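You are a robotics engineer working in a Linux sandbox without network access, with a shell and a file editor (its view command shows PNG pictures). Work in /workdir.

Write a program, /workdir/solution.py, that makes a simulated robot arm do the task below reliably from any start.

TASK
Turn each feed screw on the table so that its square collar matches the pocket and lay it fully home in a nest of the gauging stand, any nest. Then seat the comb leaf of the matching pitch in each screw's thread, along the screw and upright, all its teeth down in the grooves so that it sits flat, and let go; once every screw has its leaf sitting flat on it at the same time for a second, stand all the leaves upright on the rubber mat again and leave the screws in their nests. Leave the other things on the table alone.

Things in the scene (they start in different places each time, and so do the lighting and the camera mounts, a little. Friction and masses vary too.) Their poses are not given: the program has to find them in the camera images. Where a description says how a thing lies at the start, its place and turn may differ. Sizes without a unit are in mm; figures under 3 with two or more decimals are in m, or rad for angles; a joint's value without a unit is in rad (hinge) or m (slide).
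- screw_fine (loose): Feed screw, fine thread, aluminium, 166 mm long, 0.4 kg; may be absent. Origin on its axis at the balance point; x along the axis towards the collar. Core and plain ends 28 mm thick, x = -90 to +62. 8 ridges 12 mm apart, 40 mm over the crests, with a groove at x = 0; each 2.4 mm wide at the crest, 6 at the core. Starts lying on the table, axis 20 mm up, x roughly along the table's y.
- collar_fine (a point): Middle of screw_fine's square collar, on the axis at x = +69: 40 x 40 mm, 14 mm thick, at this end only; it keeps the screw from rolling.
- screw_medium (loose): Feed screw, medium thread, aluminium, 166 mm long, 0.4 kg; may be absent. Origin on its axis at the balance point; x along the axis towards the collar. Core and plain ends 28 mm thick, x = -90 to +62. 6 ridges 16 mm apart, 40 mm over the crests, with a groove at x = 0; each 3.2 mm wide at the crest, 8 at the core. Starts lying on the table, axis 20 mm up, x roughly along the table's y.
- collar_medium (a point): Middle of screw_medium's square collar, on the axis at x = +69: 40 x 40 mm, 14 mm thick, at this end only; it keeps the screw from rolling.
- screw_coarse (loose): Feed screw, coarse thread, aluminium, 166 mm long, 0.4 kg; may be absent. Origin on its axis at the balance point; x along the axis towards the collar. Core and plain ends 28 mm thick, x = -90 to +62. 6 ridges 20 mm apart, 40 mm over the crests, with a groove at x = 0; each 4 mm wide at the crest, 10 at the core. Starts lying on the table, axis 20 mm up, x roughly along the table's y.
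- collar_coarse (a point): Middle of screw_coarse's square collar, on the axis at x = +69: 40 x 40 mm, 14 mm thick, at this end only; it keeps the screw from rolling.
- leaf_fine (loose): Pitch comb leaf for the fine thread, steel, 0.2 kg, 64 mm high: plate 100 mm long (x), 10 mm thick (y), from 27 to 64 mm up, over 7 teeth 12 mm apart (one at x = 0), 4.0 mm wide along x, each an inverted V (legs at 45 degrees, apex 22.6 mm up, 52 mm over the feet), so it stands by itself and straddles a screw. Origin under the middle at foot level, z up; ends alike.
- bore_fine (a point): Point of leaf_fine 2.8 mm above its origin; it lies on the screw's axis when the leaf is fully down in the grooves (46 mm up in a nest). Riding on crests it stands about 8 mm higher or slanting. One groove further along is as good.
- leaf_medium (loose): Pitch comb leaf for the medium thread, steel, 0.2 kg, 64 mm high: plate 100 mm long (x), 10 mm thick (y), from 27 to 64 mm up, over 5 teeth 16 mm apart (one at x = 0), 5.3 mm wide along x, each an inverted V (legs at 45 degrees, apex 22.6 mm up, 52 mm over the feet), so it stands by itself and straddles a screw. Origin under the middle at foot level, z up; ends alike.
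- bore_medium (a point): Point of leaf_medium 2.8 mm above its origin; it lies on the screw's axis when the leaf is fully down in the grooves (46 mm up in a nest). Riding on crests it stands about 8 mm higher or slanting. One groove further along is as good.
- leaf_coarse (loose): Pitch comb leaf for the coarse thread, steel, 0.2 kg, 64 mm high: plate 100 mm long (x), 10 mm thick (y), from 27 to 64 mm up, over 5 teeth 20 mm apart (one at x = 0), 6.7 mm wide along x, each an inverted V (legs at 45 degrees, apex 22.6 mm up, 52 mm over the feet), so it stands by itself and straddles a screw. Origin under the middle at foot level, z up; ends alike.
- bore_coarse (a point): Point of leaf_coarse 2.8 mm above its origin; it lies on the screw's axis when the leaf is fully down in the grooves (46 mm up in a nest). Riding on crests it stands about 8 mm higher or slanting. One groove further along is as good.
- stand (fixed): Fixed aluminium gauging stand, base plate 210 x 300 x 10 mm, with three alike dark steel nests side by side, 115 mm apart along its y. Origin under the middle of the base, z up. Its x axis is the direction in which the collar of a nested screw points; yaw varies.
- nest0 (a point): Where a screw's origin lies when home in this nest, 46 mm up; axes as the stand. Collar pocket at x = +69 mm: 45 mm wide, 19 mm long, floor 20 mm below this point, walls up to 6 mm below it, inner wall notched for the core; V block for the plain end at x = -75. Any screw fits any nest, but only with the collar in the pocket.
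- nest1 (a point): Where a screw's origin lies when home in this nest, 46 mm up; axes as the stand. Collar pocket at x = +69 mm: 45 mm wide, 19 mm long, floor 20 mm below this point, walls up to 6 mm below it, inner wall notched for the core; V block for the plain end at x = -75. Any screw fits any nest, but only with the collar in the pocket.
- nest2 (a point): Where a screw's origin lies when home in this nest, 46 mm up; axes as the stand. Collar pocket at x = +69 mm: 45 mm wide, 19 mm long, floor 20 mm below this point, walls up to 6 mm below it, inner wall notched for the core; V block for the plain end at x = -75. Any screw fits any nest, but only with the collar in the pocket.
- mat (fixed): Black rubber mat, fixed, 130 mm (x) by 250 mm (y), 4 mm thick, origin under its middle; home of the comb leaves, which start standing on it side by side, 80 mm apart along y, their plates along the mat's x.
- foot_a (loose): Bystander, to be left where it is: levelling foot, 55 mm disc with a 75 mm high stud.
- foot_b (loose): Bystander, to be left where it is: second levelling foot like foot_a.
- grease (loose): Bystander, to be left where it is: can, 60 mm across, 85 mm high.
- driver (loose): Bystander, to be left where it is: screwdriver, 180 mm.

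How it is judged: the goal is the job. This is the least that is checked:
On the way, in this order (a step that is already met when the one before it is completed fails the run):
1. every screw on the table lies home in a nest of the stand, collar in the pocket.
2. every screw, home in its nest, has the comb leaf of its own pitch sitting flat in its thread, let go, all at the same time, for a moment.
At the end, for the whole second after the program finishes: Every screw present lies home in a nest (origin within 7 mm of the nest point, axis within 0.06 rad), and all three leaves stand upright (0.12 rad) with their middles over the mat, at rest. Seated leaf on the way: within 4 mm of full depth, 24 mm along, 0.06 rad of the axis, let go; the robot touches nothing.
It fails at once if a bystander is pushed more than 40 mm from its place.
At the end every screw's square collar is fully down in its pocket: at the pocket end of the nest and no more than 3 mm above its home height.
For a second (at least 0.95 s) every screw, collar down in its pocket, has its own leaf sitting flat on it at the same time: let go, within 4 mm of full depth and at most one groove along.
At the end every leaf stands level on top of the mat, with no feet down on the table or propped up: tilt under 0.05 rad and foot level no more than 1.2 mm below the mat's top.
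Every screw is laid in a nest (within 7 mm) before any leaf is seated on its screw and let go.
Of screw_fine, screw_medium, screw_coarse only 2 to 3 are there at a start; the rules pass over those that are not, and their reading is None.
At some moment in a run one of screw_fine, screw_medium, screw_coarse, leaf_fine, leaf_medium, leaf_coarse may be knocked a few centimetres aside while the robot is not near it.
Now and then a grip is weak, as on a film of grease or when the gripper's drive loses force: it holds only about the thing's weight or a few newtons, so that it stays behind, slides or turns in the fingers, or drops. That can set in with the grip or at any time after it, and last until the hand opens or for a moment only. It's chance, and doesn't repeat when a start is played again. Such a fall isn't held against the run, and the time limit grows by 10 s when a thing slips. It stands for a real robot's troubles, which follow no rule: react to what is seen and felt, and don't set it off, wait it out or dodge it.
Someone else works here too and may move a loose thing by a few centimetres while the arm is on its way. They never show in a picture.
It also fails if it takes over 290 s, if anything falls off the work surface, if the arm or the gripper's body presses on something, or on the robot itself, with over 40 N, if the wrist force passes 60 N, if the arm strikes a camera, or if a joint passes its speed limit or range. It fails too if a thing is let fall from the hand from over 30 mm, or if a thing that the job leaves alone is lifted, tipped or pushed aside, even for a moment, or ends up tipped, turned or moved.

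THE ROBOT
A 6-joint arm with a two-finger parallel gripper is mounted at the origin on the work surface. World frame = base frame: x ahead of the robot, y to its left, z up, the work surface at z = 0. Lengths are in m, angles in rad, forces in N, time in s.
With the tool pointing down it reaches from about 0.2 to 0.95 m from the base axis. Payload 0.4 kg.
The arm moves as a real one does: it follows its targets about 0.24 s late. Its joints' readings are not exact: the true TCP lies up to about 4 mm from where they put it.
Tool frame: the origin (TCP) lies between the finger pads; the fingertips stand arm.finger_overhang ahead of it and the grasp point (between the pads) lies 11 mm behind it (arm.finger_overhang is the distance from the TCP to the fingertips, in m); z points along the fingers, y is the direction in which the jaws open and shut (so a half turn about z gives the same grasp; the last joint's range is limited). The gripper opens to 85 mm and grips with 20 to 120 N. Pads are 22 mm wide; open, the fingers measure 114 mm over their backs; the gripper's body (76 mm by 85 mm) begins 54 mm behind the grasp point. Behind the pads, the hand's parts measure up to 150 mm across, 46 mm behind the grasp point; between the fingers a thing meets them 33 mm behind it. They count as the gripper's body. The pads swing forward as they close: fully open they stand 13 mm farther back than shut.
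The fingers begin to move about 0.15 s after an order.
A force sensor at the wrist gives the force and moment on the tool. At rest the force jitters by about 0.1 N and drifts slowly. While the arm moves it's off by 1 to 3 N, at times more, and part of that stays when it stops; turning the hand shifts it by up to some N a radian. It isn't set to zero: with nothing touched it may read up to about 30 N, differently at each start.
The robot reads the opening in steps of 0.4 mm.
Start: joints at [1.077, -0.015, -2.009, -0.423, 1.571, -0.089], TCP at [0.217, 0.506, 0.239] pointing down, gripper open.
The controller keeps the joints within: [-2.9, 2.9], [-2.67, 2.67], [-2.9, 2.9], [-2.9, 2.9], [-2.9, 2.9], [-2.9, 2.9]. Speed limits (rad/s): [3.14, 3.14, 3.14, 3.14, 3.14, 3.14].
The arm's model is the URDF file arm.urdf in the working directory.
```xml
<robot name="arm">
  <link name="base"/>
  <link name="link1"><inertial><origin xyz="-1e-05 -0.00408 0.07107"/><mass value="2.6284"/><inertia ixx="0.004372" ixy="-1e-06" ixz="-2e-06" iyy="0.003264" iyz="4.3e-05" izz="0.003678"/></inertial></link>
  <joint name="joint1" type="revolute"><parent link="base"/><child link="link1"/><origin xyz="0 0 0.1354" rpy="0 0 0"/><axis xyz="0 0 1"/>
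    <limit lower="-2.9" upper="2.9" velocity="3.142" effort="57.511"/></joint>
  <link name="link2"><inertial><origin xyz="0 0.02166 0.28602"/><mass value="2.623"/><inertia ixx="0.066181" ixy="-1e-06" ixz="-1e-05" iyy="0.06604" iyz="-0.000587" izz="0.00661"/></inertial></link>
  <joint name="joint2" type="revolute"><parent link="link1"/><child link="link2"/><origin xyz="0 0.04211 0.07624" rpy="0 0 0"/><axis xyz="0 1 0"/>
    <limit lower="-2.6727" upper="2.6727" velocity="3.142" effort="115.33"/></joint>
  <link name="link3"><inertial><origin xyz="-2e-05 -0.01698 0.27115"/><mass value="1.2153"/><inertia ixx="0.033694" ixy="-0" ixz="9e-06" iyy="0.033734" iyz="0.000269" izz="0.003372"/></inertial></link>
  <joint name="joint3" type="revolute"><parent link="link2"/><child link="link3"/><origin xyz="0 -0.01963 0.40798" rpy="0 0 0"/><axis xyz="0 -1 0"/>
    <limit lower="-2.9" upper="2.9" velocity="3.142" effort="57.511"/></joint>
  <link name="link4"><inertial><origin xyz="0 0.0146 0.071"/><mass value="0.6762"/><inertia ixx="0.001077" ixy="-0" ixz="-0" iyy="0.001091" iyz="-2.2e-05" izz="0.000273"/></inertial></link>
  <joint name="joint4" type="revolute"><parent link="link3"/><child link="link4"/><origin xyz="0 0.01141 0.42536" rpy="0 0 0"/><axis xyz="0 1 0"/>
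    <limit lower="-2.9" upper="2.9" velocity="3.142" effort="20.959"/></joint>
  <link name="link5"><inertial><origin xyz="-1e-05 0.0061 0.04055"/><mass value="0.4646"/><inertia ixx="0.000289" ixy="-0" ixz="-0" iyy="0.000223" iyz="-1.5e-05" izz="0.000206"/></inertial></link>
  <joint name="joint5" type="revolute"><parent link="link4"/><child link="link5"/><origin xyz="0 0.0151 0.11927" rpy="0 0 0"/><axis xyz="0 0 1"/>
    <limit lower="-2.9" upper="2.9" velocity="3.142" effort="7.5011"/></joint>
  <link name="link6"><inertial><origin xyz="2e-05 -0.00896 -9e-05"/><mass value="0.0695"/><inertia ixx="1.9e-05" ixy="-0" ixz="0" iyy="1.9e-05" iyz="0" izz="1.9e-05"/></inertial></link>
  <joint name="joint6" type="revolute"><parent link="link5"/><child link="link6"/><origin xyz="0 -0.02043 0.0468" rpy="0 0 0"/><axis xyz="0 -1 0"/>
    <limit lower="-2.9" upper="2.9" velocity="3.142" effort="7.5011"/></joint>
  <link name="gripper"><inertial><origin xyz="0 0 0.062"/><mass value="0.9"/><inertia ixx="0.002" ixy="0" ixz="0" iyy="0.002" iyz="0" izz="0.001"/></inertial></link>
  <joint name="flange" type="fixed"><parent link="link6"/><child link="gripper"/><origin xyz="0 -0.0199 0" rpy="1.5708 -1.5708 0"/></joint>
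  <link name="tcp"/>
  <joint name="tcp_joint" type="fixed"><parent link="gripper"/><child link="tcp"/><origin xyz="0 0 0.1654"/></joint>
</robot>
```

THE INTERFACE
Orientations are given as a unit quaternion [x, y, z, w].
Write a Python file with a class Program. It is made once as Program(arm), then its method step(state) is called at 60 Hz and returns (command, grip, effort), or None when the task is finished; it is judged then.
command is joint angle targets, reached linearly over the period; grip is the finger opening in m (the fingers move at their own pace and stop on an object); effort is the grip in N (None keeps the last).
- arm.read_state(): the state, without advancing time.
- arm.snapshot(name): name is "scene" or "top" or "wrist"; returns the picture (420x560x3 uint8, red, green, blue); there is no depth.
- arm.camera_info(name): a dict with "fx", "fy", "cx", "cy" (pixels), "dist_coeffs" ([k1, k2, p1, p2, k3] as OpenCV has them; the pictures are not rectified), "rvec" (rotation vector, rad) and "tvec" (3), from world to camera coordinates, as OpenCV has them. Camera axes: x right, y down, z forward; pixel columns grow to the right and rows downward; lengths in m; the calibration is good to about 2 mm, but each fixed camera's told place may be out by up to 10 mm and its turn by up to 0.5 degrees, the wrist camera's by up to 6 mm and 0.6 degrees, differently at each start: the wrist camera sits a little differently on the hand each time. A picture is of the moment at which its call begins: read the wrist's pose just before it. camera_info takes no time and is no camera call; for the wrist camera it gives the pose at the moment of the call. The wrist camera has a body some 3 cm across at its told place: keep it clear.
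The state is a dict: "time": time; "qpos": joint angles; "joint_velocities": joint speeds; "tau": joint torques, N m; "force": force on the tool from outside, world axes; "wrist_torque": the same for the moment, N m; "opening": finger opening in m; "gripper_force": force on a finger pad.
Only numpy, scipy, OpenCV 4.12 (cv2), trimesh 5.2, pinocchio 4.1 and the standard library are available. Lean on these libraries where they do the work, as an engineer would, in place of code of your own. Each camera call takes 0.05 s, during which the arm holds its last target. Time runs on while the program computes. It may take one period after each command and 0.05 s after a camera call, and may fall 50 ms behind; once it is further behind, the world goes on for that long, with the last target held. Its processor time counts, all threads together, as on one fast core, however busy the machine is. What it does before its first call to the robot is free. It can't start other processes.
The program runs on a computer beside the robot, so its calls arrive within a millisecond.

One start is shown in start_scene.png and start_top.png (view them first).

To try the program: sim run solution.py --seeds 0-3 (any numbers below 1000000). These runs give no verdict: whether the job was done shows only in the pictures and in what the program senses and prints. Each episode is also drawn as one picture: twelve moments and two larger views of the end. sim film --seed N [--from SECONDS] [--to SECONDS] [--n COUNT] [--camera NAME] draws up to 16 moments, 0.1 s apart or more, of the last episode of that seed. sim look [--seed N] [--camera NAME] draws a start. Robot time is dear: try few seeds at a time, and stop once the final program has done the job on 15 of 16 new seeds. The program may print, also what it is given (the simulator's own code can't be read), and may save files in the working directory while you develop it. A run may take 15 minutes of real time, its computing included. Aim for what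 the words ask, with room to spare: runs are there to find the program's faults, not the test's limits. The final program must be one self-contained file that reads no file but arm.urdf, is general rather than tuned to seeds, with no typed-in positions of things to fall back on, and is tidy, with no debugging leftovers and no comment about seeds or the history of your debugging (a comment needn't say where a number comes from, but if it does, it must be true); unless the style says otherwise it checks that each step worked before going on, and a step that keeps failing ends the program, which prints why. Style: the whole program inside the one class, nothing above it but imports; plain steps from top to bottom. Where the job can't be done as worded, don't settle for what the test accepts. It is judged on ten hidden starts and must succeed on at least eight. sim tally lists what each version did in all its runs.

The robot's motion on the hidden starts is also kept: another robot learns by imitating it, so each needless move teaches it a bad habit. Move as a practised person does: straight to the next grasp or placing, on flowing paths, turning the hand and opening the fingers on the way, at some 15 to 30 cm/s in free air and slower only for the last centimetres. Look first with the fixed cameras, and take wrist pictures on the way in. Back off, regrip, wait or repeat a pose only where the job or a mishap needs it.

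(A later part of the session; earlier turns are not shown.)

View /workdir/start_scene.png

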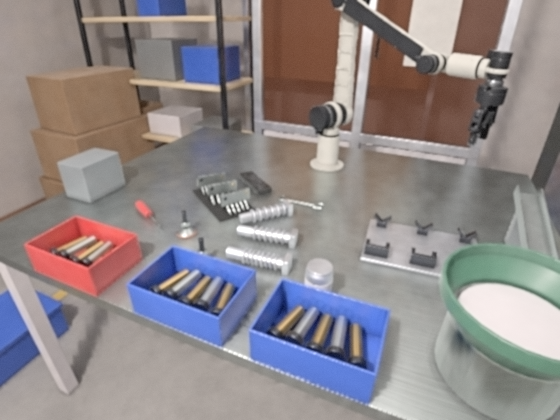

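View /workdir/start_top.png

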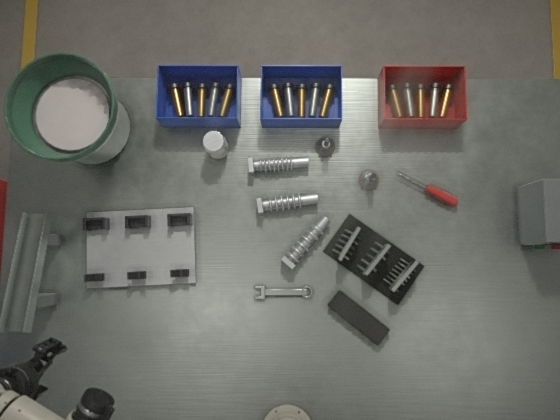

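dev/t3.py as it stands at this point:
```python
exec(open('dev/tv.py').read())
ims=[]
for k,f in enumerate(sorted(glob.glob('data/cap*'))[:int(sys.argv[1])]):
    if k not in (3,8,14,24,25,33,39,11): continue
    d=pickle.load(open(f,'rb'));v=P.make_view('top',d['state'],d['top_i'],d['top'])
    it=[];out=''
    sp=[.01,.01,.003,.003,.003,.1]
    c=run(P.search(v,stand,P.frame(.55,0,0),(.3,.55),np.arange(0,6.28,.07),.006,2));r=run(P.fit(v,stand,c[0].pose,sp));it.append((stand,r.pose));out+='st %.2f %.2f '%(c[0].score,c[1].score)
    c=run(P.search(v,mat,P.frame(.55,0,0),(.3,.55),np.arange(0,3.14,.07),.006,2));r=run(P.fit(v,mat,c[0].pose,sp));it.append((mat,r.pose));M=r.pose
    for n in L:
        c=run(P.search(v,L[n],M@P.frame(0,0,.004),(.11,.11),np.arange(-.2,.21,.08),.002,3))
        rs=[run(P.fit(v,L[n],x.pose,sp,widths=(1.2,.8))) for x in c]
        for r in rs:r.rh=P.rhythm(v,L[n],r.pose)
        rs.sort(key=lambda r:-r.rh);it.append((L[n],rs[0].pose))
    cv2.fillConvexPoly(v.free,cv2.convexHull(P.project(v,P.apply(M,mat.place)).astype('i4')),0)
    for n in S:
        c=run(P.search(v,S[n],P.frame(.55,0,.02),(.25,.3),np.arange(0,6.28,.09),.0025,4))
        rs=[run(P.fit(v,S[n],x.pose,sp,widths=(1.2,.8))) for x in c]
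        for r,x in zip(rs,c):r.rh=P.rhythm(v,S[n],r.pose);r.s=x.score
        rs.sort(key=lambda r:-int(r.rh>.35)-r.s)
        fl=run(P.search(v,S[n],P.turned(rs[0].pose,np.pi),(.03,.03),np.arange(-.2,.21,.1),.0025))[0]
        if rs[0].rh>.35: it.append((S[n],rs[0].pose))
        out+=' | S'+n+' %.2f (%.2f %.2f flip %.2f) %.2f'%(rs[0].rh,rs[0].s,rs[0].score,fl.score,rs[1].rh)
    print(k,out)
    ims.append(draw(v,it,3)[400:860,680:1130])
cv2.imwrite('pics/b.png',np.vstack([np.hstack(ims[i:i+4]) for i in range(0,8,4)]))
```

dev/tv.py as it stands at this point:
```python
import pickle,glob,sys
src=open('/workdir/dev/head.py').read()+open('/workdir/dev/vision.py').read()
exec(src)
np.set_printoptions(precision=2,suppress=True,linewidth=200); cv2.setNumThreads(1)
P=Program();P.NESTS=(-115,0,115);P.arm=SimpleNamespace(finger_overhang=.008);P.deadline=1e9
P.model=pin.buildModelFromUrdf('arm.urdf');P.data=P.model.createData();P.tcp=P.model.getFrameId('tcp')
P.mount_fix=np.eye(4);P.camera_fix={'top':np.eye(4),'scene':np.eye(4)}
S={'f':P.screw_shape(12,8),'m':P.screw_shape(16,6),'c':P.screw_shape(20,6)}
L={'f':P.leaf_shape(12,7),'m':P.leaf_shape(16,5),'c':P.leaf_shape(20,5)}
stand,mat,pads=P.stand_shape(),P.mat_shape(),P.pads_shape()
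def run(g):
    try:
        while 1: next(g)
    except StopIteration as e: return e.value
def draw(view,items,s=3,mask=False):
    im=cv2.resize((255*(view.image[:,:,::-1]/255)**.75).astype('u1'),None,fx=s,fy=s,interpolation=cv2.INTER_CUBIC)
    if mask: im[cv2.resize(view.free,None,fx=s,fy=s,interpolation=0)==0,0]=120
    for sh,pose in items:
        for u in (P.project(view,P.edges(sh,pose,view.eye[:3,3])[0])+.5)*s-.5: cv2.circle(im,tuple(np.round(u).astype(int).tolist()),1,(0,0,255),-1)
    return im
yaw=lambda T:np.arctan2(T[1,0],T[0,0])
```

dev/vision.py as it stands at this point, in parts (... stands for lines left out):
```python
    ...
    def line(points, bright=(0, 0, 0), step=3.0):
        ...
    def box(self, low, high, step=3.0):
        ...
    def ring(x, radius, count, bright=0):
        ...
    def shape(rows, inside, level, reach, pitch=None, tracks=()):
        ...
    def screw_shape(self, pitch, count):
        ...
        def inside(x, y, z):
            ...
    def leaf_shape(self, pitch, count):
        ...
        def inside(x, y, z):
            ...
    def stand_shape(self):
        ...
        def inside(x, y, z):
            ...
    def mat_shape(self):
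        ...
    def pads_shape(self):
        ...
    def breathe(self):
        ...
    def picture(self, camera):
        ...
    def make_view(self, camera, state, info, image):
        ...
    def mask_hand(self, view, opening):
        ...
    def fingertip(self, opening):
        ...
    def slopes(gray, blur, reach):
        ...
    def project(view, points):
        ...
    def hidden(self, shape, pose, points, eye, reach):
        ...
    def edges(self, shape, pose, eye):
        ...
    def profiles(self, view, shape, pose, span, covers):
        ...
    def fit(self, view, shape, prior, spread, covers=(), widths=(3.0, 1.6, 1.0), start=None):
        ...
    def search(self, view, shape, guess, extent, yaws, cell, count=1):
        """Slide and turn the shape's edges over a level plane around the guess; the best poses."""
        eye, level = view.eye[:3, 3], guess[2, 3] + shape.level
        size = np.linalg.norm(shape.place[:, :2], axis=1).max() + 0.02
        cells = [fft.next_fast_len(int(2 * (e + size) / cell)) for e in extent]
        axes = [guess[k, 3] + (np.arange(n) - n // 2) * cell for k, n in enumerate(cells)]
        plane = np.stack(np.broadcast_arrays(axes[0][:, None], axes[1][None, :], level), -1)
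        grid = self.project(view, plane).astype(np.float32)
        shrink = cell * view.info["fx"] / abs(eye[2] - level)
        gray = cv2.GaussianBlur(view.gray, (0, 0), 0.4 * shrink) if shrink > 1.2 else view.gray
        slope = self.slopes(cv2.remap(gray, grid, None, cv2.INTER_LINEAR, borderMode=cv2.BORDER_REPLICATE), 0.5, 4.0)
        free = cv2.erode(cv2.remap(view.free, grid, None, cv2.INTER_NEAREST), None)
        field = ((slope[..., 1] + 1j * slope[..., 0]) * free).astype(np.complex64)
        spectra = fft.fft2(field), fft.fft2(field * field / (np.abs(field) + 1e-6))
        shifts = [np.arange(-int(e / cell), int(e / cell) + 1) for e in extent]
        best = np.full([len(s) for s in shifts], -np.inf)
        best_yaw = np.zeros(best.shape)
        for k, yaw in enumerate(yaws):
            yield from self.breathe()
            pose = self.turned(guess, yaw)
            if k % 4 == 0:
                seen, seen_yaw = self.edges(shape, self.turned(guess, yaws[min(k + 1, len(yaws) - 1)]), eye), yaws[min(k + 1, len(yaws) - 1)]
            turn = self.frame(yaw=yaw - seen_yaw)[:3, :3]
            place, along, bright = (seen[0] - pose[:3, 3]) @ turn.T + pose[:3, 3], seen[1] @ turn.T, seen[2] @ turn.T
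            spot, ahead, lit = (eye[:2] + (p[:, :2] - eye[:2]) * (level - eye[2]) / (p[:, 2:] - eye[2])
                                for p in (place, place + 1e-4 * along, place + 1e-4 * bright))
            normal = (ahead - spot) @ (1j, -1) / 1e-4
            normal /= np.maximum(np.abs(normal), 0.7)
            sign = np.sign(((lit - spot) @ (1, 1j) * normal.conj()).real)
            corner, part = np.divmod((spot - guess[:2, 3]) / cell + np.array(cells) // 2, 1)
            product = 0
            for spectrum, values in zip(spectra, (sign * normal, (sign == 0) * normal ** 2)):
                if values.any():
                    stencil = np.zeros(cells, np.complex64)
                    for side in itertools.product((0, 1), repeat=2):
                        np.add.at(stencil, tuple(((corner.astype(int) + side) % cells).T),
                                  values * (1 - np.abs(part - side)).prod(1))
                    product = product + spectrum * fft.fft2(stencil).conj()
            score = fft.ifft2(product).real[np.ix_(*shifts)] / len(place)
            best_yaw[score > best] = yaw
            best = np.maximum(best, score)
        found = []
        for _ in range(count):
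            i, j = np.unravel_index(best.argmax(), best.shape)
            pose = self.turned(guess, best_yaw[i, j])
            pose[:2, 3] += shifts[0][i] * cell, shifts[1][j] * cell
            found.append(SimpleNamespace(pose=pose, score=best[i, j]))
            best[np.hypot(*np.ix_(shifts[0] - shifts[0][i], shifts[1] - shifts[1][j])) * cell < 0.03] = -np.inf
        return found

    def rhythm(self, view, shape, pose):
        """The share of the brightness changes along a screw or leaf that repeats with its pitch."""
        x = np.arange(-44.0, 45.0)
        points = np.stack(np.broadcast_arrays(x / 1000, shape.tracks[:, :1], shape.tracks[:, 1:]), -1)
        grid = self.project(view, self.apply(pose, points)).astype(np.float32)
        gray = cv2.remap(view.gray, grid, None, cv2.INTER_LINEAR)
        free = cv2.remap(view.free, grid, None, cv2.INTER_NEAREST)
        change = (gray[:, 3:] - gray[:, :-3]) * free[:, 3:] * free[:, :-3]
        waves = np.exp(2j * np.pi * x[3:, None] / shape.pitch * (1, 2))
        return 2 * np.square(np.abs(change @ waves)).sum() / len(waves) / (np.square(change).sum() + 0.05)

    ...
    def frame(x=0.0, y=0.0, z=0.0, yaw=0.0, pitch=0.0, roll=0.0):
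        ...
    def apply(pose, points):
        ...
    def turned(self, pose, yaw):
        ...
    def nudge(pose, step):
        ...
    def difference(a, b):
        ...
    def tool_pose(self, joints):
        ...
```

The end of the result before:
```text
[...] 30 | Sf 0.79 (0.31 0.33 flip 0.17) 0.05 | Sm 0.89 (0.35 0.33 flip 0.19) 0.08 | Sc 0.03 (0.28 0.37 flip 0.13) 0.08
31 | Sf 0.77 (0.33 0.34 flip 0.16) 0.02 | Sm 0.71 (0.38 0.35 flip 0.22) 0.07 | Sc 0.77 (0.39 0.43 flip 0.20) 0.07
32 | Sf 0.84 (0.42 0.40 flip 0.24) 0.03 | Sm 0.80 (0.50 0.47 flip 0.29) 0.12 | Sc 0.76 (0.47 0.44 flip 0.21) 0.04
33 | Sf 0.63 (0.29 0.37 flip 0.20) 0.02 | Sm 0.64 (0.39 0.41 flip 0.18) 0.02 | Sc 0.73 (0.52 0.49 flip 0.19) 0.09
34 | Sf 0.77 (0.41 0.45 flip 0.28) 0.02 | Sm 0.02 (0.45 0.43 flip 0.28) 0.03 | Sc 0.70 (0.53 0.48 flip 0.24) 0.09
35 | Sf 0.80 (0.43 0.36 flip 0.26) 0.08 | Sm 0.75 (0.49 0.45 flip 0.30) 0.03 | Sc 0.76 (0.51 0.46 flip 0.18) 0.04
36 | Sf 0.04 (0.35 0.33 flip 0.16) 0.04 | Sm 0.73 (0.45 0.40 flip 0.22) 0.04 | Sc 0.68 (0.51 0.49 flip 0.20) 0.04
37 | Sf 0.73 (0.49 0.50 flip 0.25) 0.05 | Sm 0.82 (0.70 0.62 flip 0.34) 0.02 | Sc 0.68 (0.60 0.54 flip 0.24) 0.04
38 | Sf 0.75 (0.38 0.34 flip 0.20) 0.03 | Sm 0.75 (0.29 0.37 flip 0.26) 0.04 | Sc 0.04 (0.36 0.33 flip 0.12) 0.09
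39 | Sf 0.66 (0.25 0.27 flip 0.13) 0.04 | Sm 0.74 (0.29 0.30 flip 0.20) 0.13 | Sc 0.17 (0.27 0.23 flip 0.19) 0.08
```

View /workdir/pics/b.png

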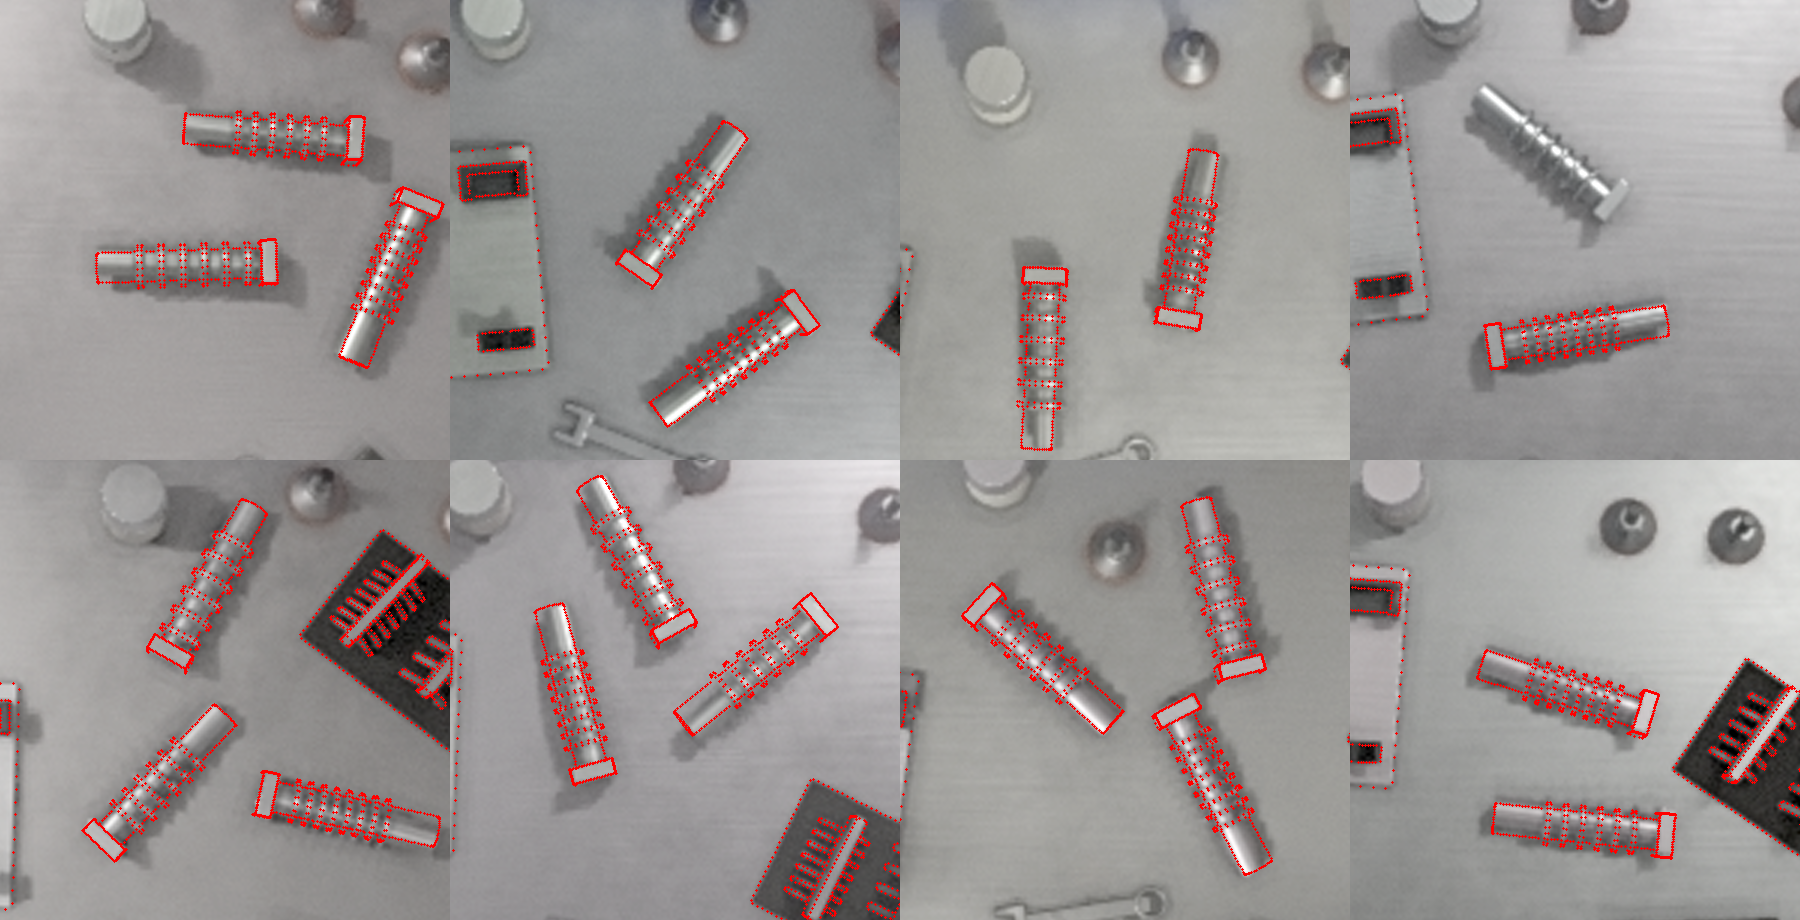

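```bash
cd /workdir; cat > dev/t3.py <<'E'
exec(open('dev/tv.py').read())
ims=[]
for k in (14,15,21,27):
    d=pickle.load(open('data/cap%03d.pkl'%k,'rb'));v=P.make_view('top',d['state'],d['top_i'],d['top'])
    for n in S:
        c=run(P.search(v,S[n],P.frame(.55,0,.02),(.25,.3),np.arange(0,6.28,.09),.0025,30))
        for i,x in enumerate(c):
            rh=np.array([P.rhythm(v,S[m],x.pose) for m in S])
            if i<4 or rh['fmc'.index(n)]>.3: print(k,n,i,'%.2f'%x.score,(x.pose[:2,3]*1000).round(),'%.2f'%yaw(x.pose),rh)
    ims.append(draw(v,[],5)[650:1450,1150:1950])
cv2.imwrite('pics/b.png',np.vstack([np.hstack(ims[:2]),np.hstack(ims[2:])]))
E
python3 dev/t3.py
```

View /workdir/pics/b.png

```text
14 f 0 0.33 [455. -42.] 1.80 [0.8  0.03 0.04]
14 f 1 0.23 [ 408. -128.] 0.27 [0.06 0.1  0.09]
14 f 2 0.22 [428.  95.] -1.33 [0.08 0.12 0.09]
14 f 3 0.22 [548. 198.] 0.18 [0.12 0.12 0.04]
14 m 0 0.28 [575. 268.] 0.18 [0.08 0.08 0.13]
14 m 1 0.28 [ 408. -128.] 0.27 [0.06 0.1  0.09]
14 m 2 0.26 [ 528. -283.] -2.05 [0.06 0.09 0.13]
14 m 3 0.26 [595. 125.] 0.18 [0.06 0.1  0.1 ]
14 m 7 0.25 [628. -28.] -2.32 [0.06 0.48 0.08]
14 c 0 0.28 [465. -40.] 1.89 [0.66 0.06 0.1 ]
14 c 1 0.28 [543. -95.] -2.95 [0.07 0.08 0.15]
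14 c 2 0.27 [ 408. -128.] 0.27 [0.06 0.1  0.09]
14 c 3 0.27 [ 528. -283.] -2.05 [0.06 0.09 0.13]
15 f 0 0.25 [508. 190.] -0.16 [0.07 0.1  0.12]
15 f 1 0.25 [ 608. -290.] -2.23 [0.06 0.11 0.15]
15 f 2 0.23 [488. 272.] -0.16 [0.09 0.08 0.14]
15 f 3 0.22 [488.  65.] -1.15 [0.71 0.07 0.07]
15 m 0 0.34 [510. 198.] -0.25 [0.07 0.1  0.12]
15 m 1 0.31 [ 608. -290.] -2.23 [0.06 0.11 0.15]
15 m 2 0.27 [515. 228.] -0.07 [0.04 0.1  0.13]
15 m 3 0.25 [683. -22.] -1.69 [0.07 0.4  0.12]
15 c 0 0.32 [ 608. -290.] -2.23 [0.06 0.11 0.15]
15 c 1 0.29 [508. 190.] -0.16 [0.07 0.1  0.12]
15 c 2 0.27 [488. 272.] -0.16 [0.09 0.08 0.14]
15 c 3 0.25 [ 578. -112.] -2.05 [0.06 0.09 0.52]
15 c 13 0.22 [595. -85.] 1.17 [0.02 0.01 0.54]
21 f 0 0.29 [ 590. -215.] -2.32 [0.18 0.05 0.08]
21 f 1 0.26 [ 643. -152.] -2.32 [0.05 0.62 0.05]
21 f 2 0.24 [ 598. -283.] 2.61 [0.49 0.04 0.07]
21 f 3 0.24 [770.  90.] 0.27 [0.2  0.11 0.06]
21 f 5 0.23 [ 568. -280.] 2.43 [0.84 0.05 0.07]
21 f 11 0.21 [702.  35.] 2.16 [0.85 0.05 0.09]
21 m 0 0.35 [ 643. -152.] -2.32 [0.05 0.62 0.05]
21 m 1 0.28 [ 590. -215.] -2.32 [0.18 0.05 0.08]
21 m 2 0.28 [473. 270.] -0.25 [0.07 0.05 0.09]
21 m 3 0.28 [770.  90.] 0.27 [0.2  0.11 0.06]
21 c 0 0.36 [ 490. -148.] 0.18 [0.06 0.05 0.69]
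21 c 1 0.29 [ 643. -152.] -2.32 [0.05 0.62 0.05]
21 c 2 0.28 [ 430. -220.] 1.71 [0.07 0.1  0.07]
21 c 3 0.28 [410. -82.] -1.42 [0.07 0.07 0.09]
21 c 12 0.24 [780. 225.] -1.69 [0.01 0.06 0.34]
27 f 0 0.26 [755.  15.] 1.53 [0.05 0.05 0.09]
27 f 1 0.24 [485. -75.] 2.61 [0.03 0.04 0.71]
27 f 2 0.23 [ 678. -285.] -2.14 [0.05 0.09 0.14]
27 f 3 0.23 [410. 260.] -1.60 [0.02 0.04 0.12]
27 f 8 0.21 [693. -40.] 1.53 [0.63 0.04 0.12]
27 m 0 0.30 [520. 268.] -0.07 [0.08 0.19 0.05]
27 m 1 0.29 [755.  15.] 1.53 [0.05 0.05 0.09]
27 m 2 0.28 [485. -75.] 2.61 [0.03 0.04 0.71]
27 m 3 0.27 [410. 260.] -1.60 [0.02 0.04 0.12]
27 m 11 0.23 [ 585. -300.] 2.61 [0.02 0.47 0.11]
27 c 0 0.39 [480. -85.] 2.43 [0.05 0.05 0.7 ]
27 c 1 0.30 [755.  15.] 1.53 [0.05 0.05 0.09]
27 c 2 0.26 [ 678. -285.] -2.14 [0.05 0.09 0.14]
27 c 3 0.26 [410. 260.] -1.60 [0.02 0.04 0.12]
27 c 23 0.21 [750. 190.] -1.51 [0.07 0.09 0.38]
```

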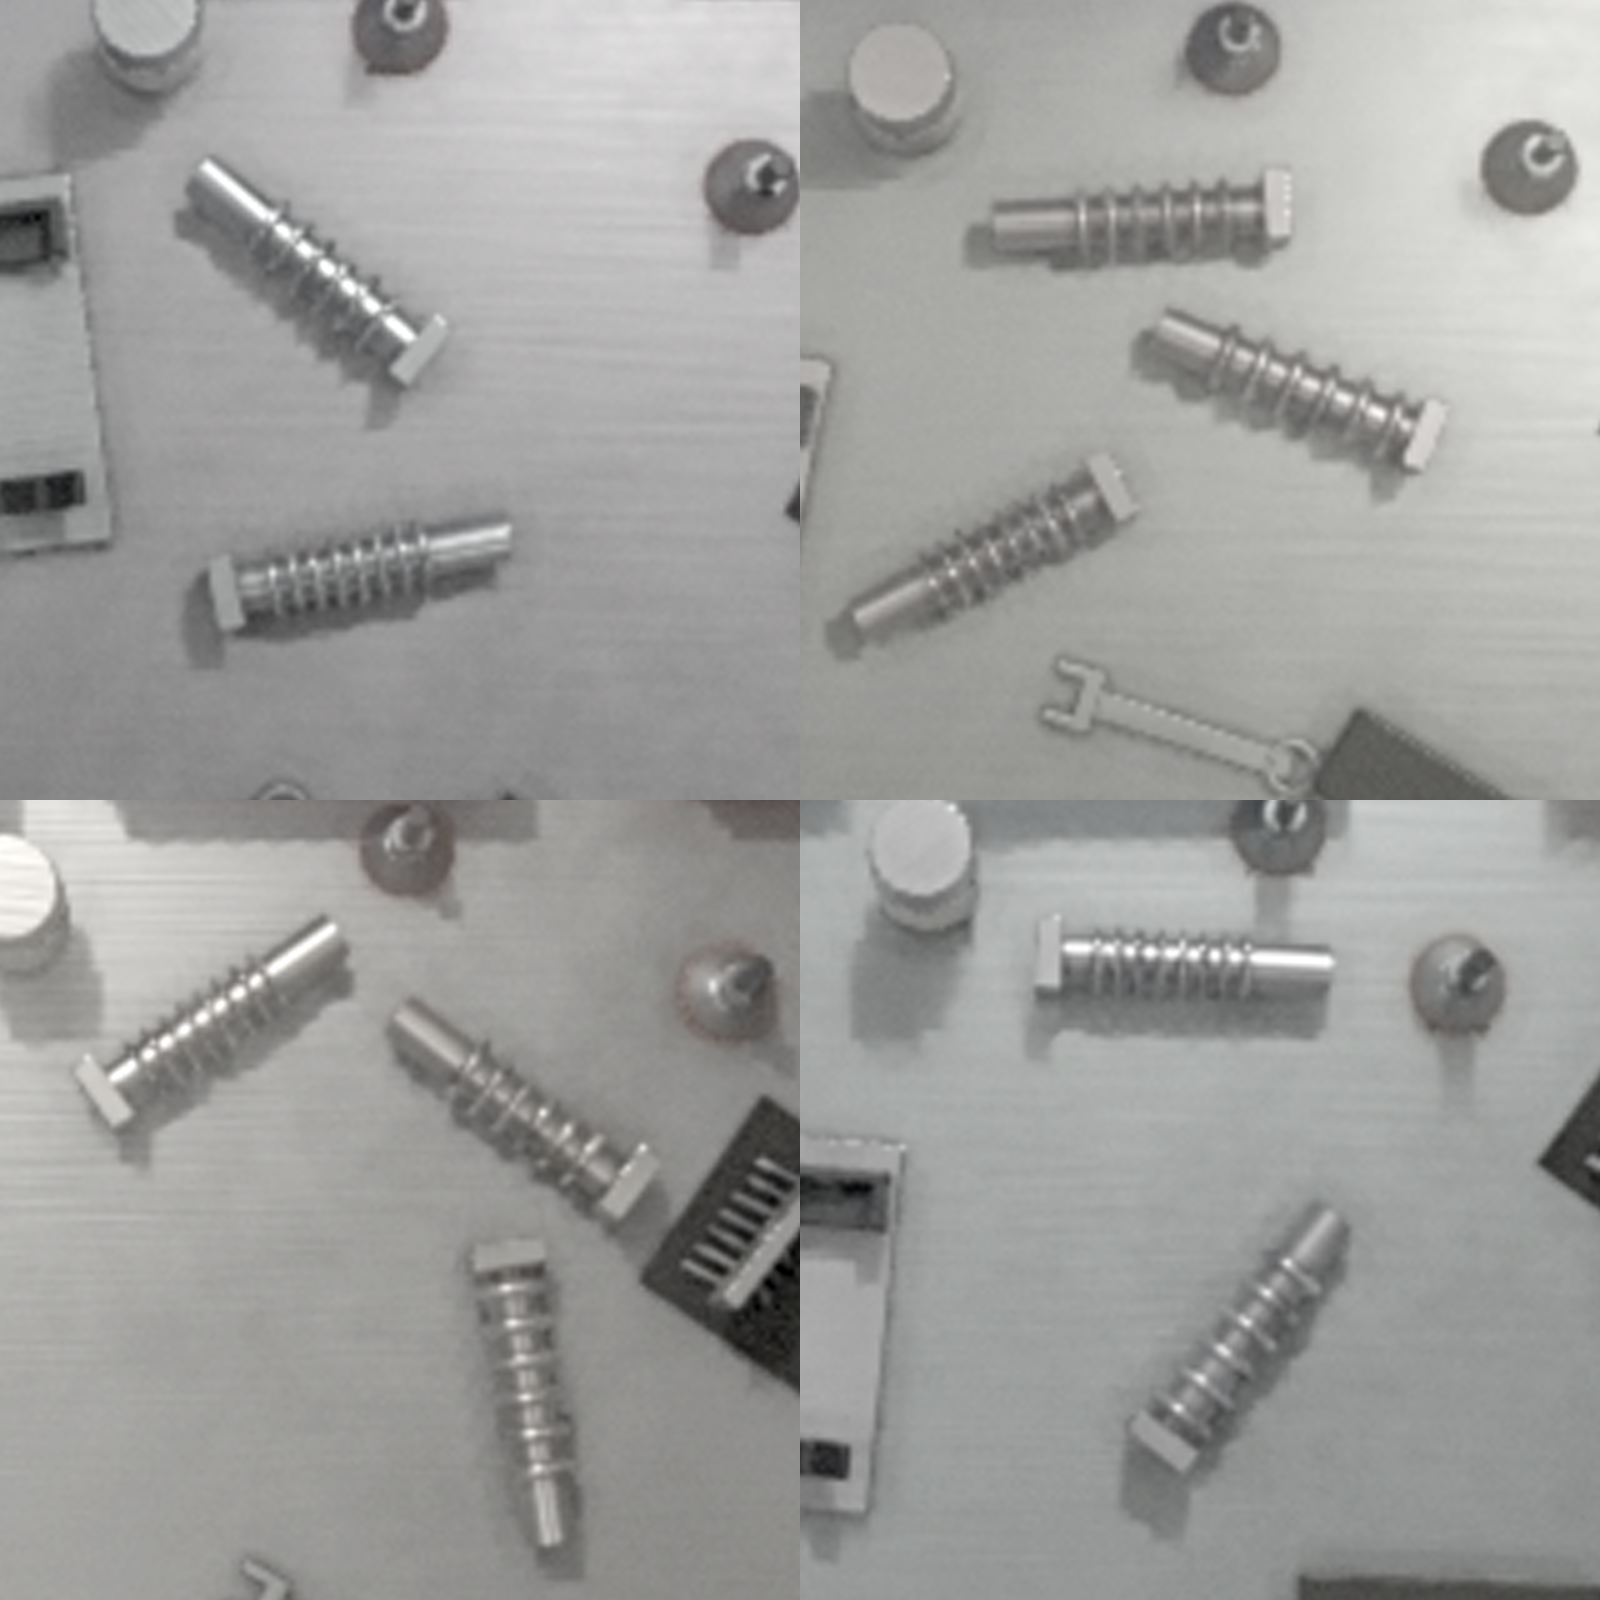

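```bash
cd /workdir; python3 - <<'E'
s=open('dev/vision.py').read()
s=s.replace("(sign * normal, (sign == 0) * normal ** 2)","(sure * sign * normal, (1 - sure) * normal ** 2)")
s=s.replace("            corner, part =","            sure = np.linalg.norm(bright, axis=1)\n            corner, part =")
s=s.replace('''    def rhythm(self''','''    def threads(self, view, centre, extent, level):
        """For each pitch, the clearest run of evenly spaced ridges near a level plane."""
        cell, best = 0.002, {}
        axis = np.arange(-extent, extent, cell)
        plane = np.stack(np.broadcast_arrays(centre[0] + axis[None, :], centre[1] + axis[:, None], level), -1)
        grid = self.project(view, plane).astype(np.float32)
        gray = cv2.remap(view.gray, grid, None, cv2.INTER_CUBIC, borderMode=cv2.BORDER_REPLICATE)
        both = cv2.merge([gray, cv2.remap(view.free, grid, None, cv2.INTER_NEAREST).astype(np.float32)])
        for yaw in np.arange(0, np.pi, np.pi / 24):
            yield from self.breathe()
            spin = cv2.getRotationMatrix2D((len(axis) / 2,) * 2, np.degrees(yaw), 1)
            gray, free = cv2.split(cv2.warpAffine(both, spin, gray.shape))
            change = cv2.Sobel(gray, cv2.CV_32F, 1, 0, ksize=1) * cv2.erode(free, None)
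            energy = cv2.blur(change * change, (48, 16)) + 0.003
            for kind, (pitch, _, _) in self.KINDS.items():
                power = 0
                for harmonic, wave in itertools.product((1, 2), (np.cos, np.sin)):
                    carrier = wave(2000 * np.pi * harmonic * axis / pitch).astype(np.float32)
                    power = power + cv2.blur(change * carrier, (48, 1)) ** 2
                _, share, _, spot = cv2.minMaxLoc(2 * cv2.blur(power, (1, 16)) / energy)
                if kind not in best or share > best[kind].score:
                    x, y = centre[:2] + cv2.invertAffineTransform(spin) @ (*spot, 1) * cell - extent
                    best[kind] = SimpleNamespace(score=share, pose=self.frame(x, y, level, yaw))
        return best

    def rhythm(self''')
open('dev/vision.py','w').write(s)
E
echo "P.KINDS={'f':(12,8,7),'m':(16,6,5),'c':(20,6,5)}" >> dev/tv.py
cat > dev/t2.py <<'E'
exec(open('dev/tv.py').read())
ims=[]
for k,f in enumerate(sorted(glob.glob('data/cap*'))[:int(sys.argv[1])]):
    d=pickle.load(open(f,'rb'));v=P.make_view('top',d['state'],d['top_i'],d['top'])
    it=[];out=''
    sp=[.01,.01,.003,.003,.003,.1]
    c=run(P.search(v,mat,P.frame(.55,0,0),(.3,.55),np.arange(0,3.14,.07),.006,2));r=run(P.fit(v,mat,c[0].pose,sp));M=r.pose
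    cv2.fillConvexPoly(v.free,cv2.convexHull(P.project(v,P.apply(M,np.vstack([mat.place,mat.place*(.9,.9,0)+(0,0,.064)]))).astype('i4')),0)
    t=time.process_time();th=run(P.threads(v,np.array([.55,0]),.35,.035));t=time.process_time()-t
    for n in S:
        out+=' | %.2f'%th[n].score
        if th[n].score<.25: out+=' '*21;continue
        g=th[n].pose.copy();g[2,3]=.02
        c=[run(P.search(v,S[n],P.turned(g,a),(.03,.03),np.arange(-.24,.25,.06),.002))[0] for a in (0,np.pi)];c.sort(key=lambda x:-x.score)
        r=run(P.fit(v,S[n],c[0].pose,sp,widths=(1.2,.8)));it.append((S[n],r.pose))
        out+=' %.2f %.2f %3d %3d rh%.1f'%(c[0].score,c[1].score,*(1000*P.difference(r.pose,g)[:2]),P.rhythm(v,S[n],r.pose))
    print('%2d'%k,out,'%.2f'%t)
    ims.append(draw(v,it,2)[250:580,460:820])
cv2.imwrite('pics/b.png',np.vstack([np.hstack(ims[i:i+5]) for i in range(10,40,5)]))
E
python3 dev/t2.py 40
```

View /workdir/pics/b.png

```text
 0  | 0.82 0.51 0.28   2   3 rh0.9 | 0.77 0.49 0.24   1  -5 rh0.8 | 0.79 0.61 0.22  -9  15 rh0.8 0.19
 1  | 0.77 0.39 0.20  -1 -11 rh0.8 | 0.61 0.39 0.27   0  -7 rh0.6 | 0.42 0.13 0.12 -30   5 rh0.3 0.27
 2  | 0.25 0.12 0.08  -3  26 rh0.1 | 0.66 0.49 0.28   0   5 rh0.7 | 0.66 0.49 0.19   8  -2 rh0.7 0.19
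 3  | 0.70 0.29 0.18  -1  18 rh0.7 | 0.77 0.48 0.21   0  -3 rh0.9 | 0.75 0.52 0.18 -10  -1 rh0.7 0.16
 4  | 0.39 0.09 0.06  37  -8 rh0.1 | 0.71 0.44 0.23  -3   5 rh0.8 | 0.66 0.45 0.18   7   5 rh0.6 0.16
 5  | 0.72 0.50 0.26   1 -23 rh0.8 | 0.80 0.48 0.26   1  -5 rh0.8 | 0.78 0.52 0.20 -10   2 rh0.8 0.15
 6  | 0.41 0.34 0.23   2   2 rh0.6 | 0.63 0.37 0.22   1   7 rh0.6 | 0.45 0.17 0.13  13 -31 rh0.1 0.16
 7  | 0.52 0.39 0.19  -5 -11 rh0.7 | 0.73 0.38 0.22   1  -4 rh0.8 | 0.68 0.49 0.19   7  -2 rh0.7 0.16
 8  | 0.73 0.33 0.16   0 -17 rh0.7 | 0.58 0.40 0.22   0   0 rh0.7 | 0.50 0.09 0.07 -12  11 rh0.2 0.25
 9  | 0.80 0.37 0.24  -1  -9 rh0.8 | 0.78 0.40 0.17   1   0 rh0.8 | 0.46 0.15 0.10  -7  29 rh0.1 0.16
10  | 0.71 0.42 0.23  -5   2 rh0.8 | 0.35 0.16 0.15 -21  -6 rh0.5 | 0.68 0.45 0.19  10   5 rh0.7 0.17
11  | 0.79 0.34 0.16   1  20 rh0.8 | 0.35 0.10 0.09   6 -19 rh0.2 | 0.79 0.43 0.19  10   2 rh0.7 0.16
12  | 0.67 0.36 0.19   1 -18 rh0.7 | 0.33 0.12 0.10   6   0 rh0.1 | 0.87 0.46 0.18  11   1 rh0.8 0.16
13  | 0.77 0.37 0.21   1  -4 rh0.8 | 0.79 0.40 0.22  -4   0 rh0.9 | 0.37 0.12 0.12  -8   9 rh0.2 0.15
14  | 0.72 0.37 0.24   3   7 rh0.8 | 0.67 0.25 0.18   0  -2 rh0.6 | 0.42 0.13 0.09  -8  19 rh0.1 0.15
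15  | 0.63 0.25 0.15   1  10 rh0.7 | 0.59 0.31 0.16  -4  -3 rh0.7 | 0.68 0.28 0.17   7   4 rh0.7 0.15
16  | 0.25                      | 0.75 0.44 0.25   4   0 rh0.8 | 0.78 0.45 0.18   5  -4 rh0.8 0.15
17  | 0.27 0.11 0.11 -14  10 rh0.1 | 0.65 0.49 0.22   1   1 rh0.8 | 0.80 0.57 0.22   5   0 rh0.8 0.16
18  | 0.64 0.33 0.20   3   7 rh0.7 | 0.55 0.41 0.22   0   8 rh0.7 | 0.75 0.38 0.14   9  20 rh0.7 0.15
19  | 0.26 0.12 0.09 -23   3 rh0.1 | 0.70 0.43 0.26   5   0 rh0.8 | 0.66 0.56 0.20  -8   8 rh0.6 0.16
20  | 0.77 0.36 0.17   0   9 rh0.8 | 0.74 0.44 0.16   2   2 rh0.8 | 0.65 0.47 0.18   6   1 rh0.7 0.16
21  | 0.69 0.26 0.18   2   8 rh0.8 | 0.69 0.36 0.19  -4  -2 rh0.8 | 0.75 0.39 0.20  -9  -4 rh0.7 0.17
22  | 0.70 0.35 0.20   1   7 rh0.7 | 0.52 0.27 0.12  -2   1 rh0.3 | 0.59 0.41 0.17   8   1 rh0.7 0.16
23  | 0.59 0.39 0.19  -1   1 rh0.7 | 0.44 0.23 0.17  -2 -29 rh0.3 | 0.63 0.43 0.16 -12 -10 rh0.7 0.16
24  | 0.81 0.42 0.24   3   1 rh0.9 | 0.61 0.37 0.23  -1  20 rh0.7 | 0.61 0.47 0.22   1   2 rh0.7 0.17
25  | 0.50 0.34 0.22   1   0 rh0.7 | 0.77 0.31 0.18  -2   1 rh0.9 | 0.62 0.34 0.19  -2   8 rh0.7 0.16
26  | 0.52 0.33 0.21  -1  12 rh0.6 | 0.69 0.41 0.25   0   0 rh0.8 | 0.39 0.13 0.07  35  -6 rh0.2 0.18
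27  | 0.64 0.23 0.16   0   7 rh0.6 | 0.45 0.28 0.26  -3 -22 rh0.4 | 0.77 0.42 0.18   6  -3 rh0.8 0.16
28  | 0.61 0.43 0.24   0 -20 rh0.7 | 0.73 0.51 0.25  -2  -1 rh0.9 | 0.45 0.08 0.07  23 -20 rh0.2 0.16
29  | 0.76 0.46 0.22   6  -2 rh0.8 | 0.70 0.49 0.24  -2   7 rh0.8 | 0.67 0.54 0.19 -10   2 rh0.7 0.16
30  | 0.71 0.33 0.16  -2   2 rh0.8 | 0.79 0.40 0.21   4   0 rh0.9 | 0.47 0.23 0.17  28   2 rh0.0 0.16
31  | 0.75 0.36 0.18   6   4 rh0.8 | 0.63 0.40 0.21  -1  -2 rh0.7 | 0.69 0.43 0.18   5   0 rh0.8 0.16
32  | 0.77 0.46 0.24  -2   0 rh0.8 | 0.71 0.50 0.26   2   9 rh0.8 | 0.74 0.48 0.16  -9   1 rh0.8 0.16
33  | 0.53 0.33 0.18   0  -4 rh0.6 | 0.56 0.42 0.18   2  17 rh0.6 | 0.68 0.54 0.20 -11   0 rh0.7 0.17
34  | 0.68 0.42 0.22   1   3 rh0.8 | 0.59 0.20 0.19 -11  -4 rh0.2 | 0.64 0.50 0.18  -7   0 rh0.7 0.15
35  | 0.76 0.42 0.24   2   2 rh0.8 | 0.56 0.53 0.27   0   0 rh0.8 | 0.70 0.52 0.19   6   1 rh0.8 0.16
36  | 0.27 0.08 0.08  -6  19 rh0.0 | 0.67 0.29 0.27 -23 -15 rh0.4 | 0.66 0.55 0.19   5   4 rh0.7 0.15
37  | 0.69 0.44 0.23   0  -6 rh0.7 | 0.71 0.65 0.27   0  11 rh0.8 | 0.66 0.56 0.20   8  -4 rh0.7 0.15
38  | 0.73 0.38 0.18   7   6 rh0.8 | 0.62 0.32 0.21   0 -10 rh0.8 | 0.56 0.22 0.21  19  24 rh0.2 0.20
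39  | 0.57 0.25 0.13   5  -4 rh0.7 | 0.67 0.34 0.20  -1   2 rh0.7 | 0.40 0.13 0.11  13  12 rh0.1 0.15
```

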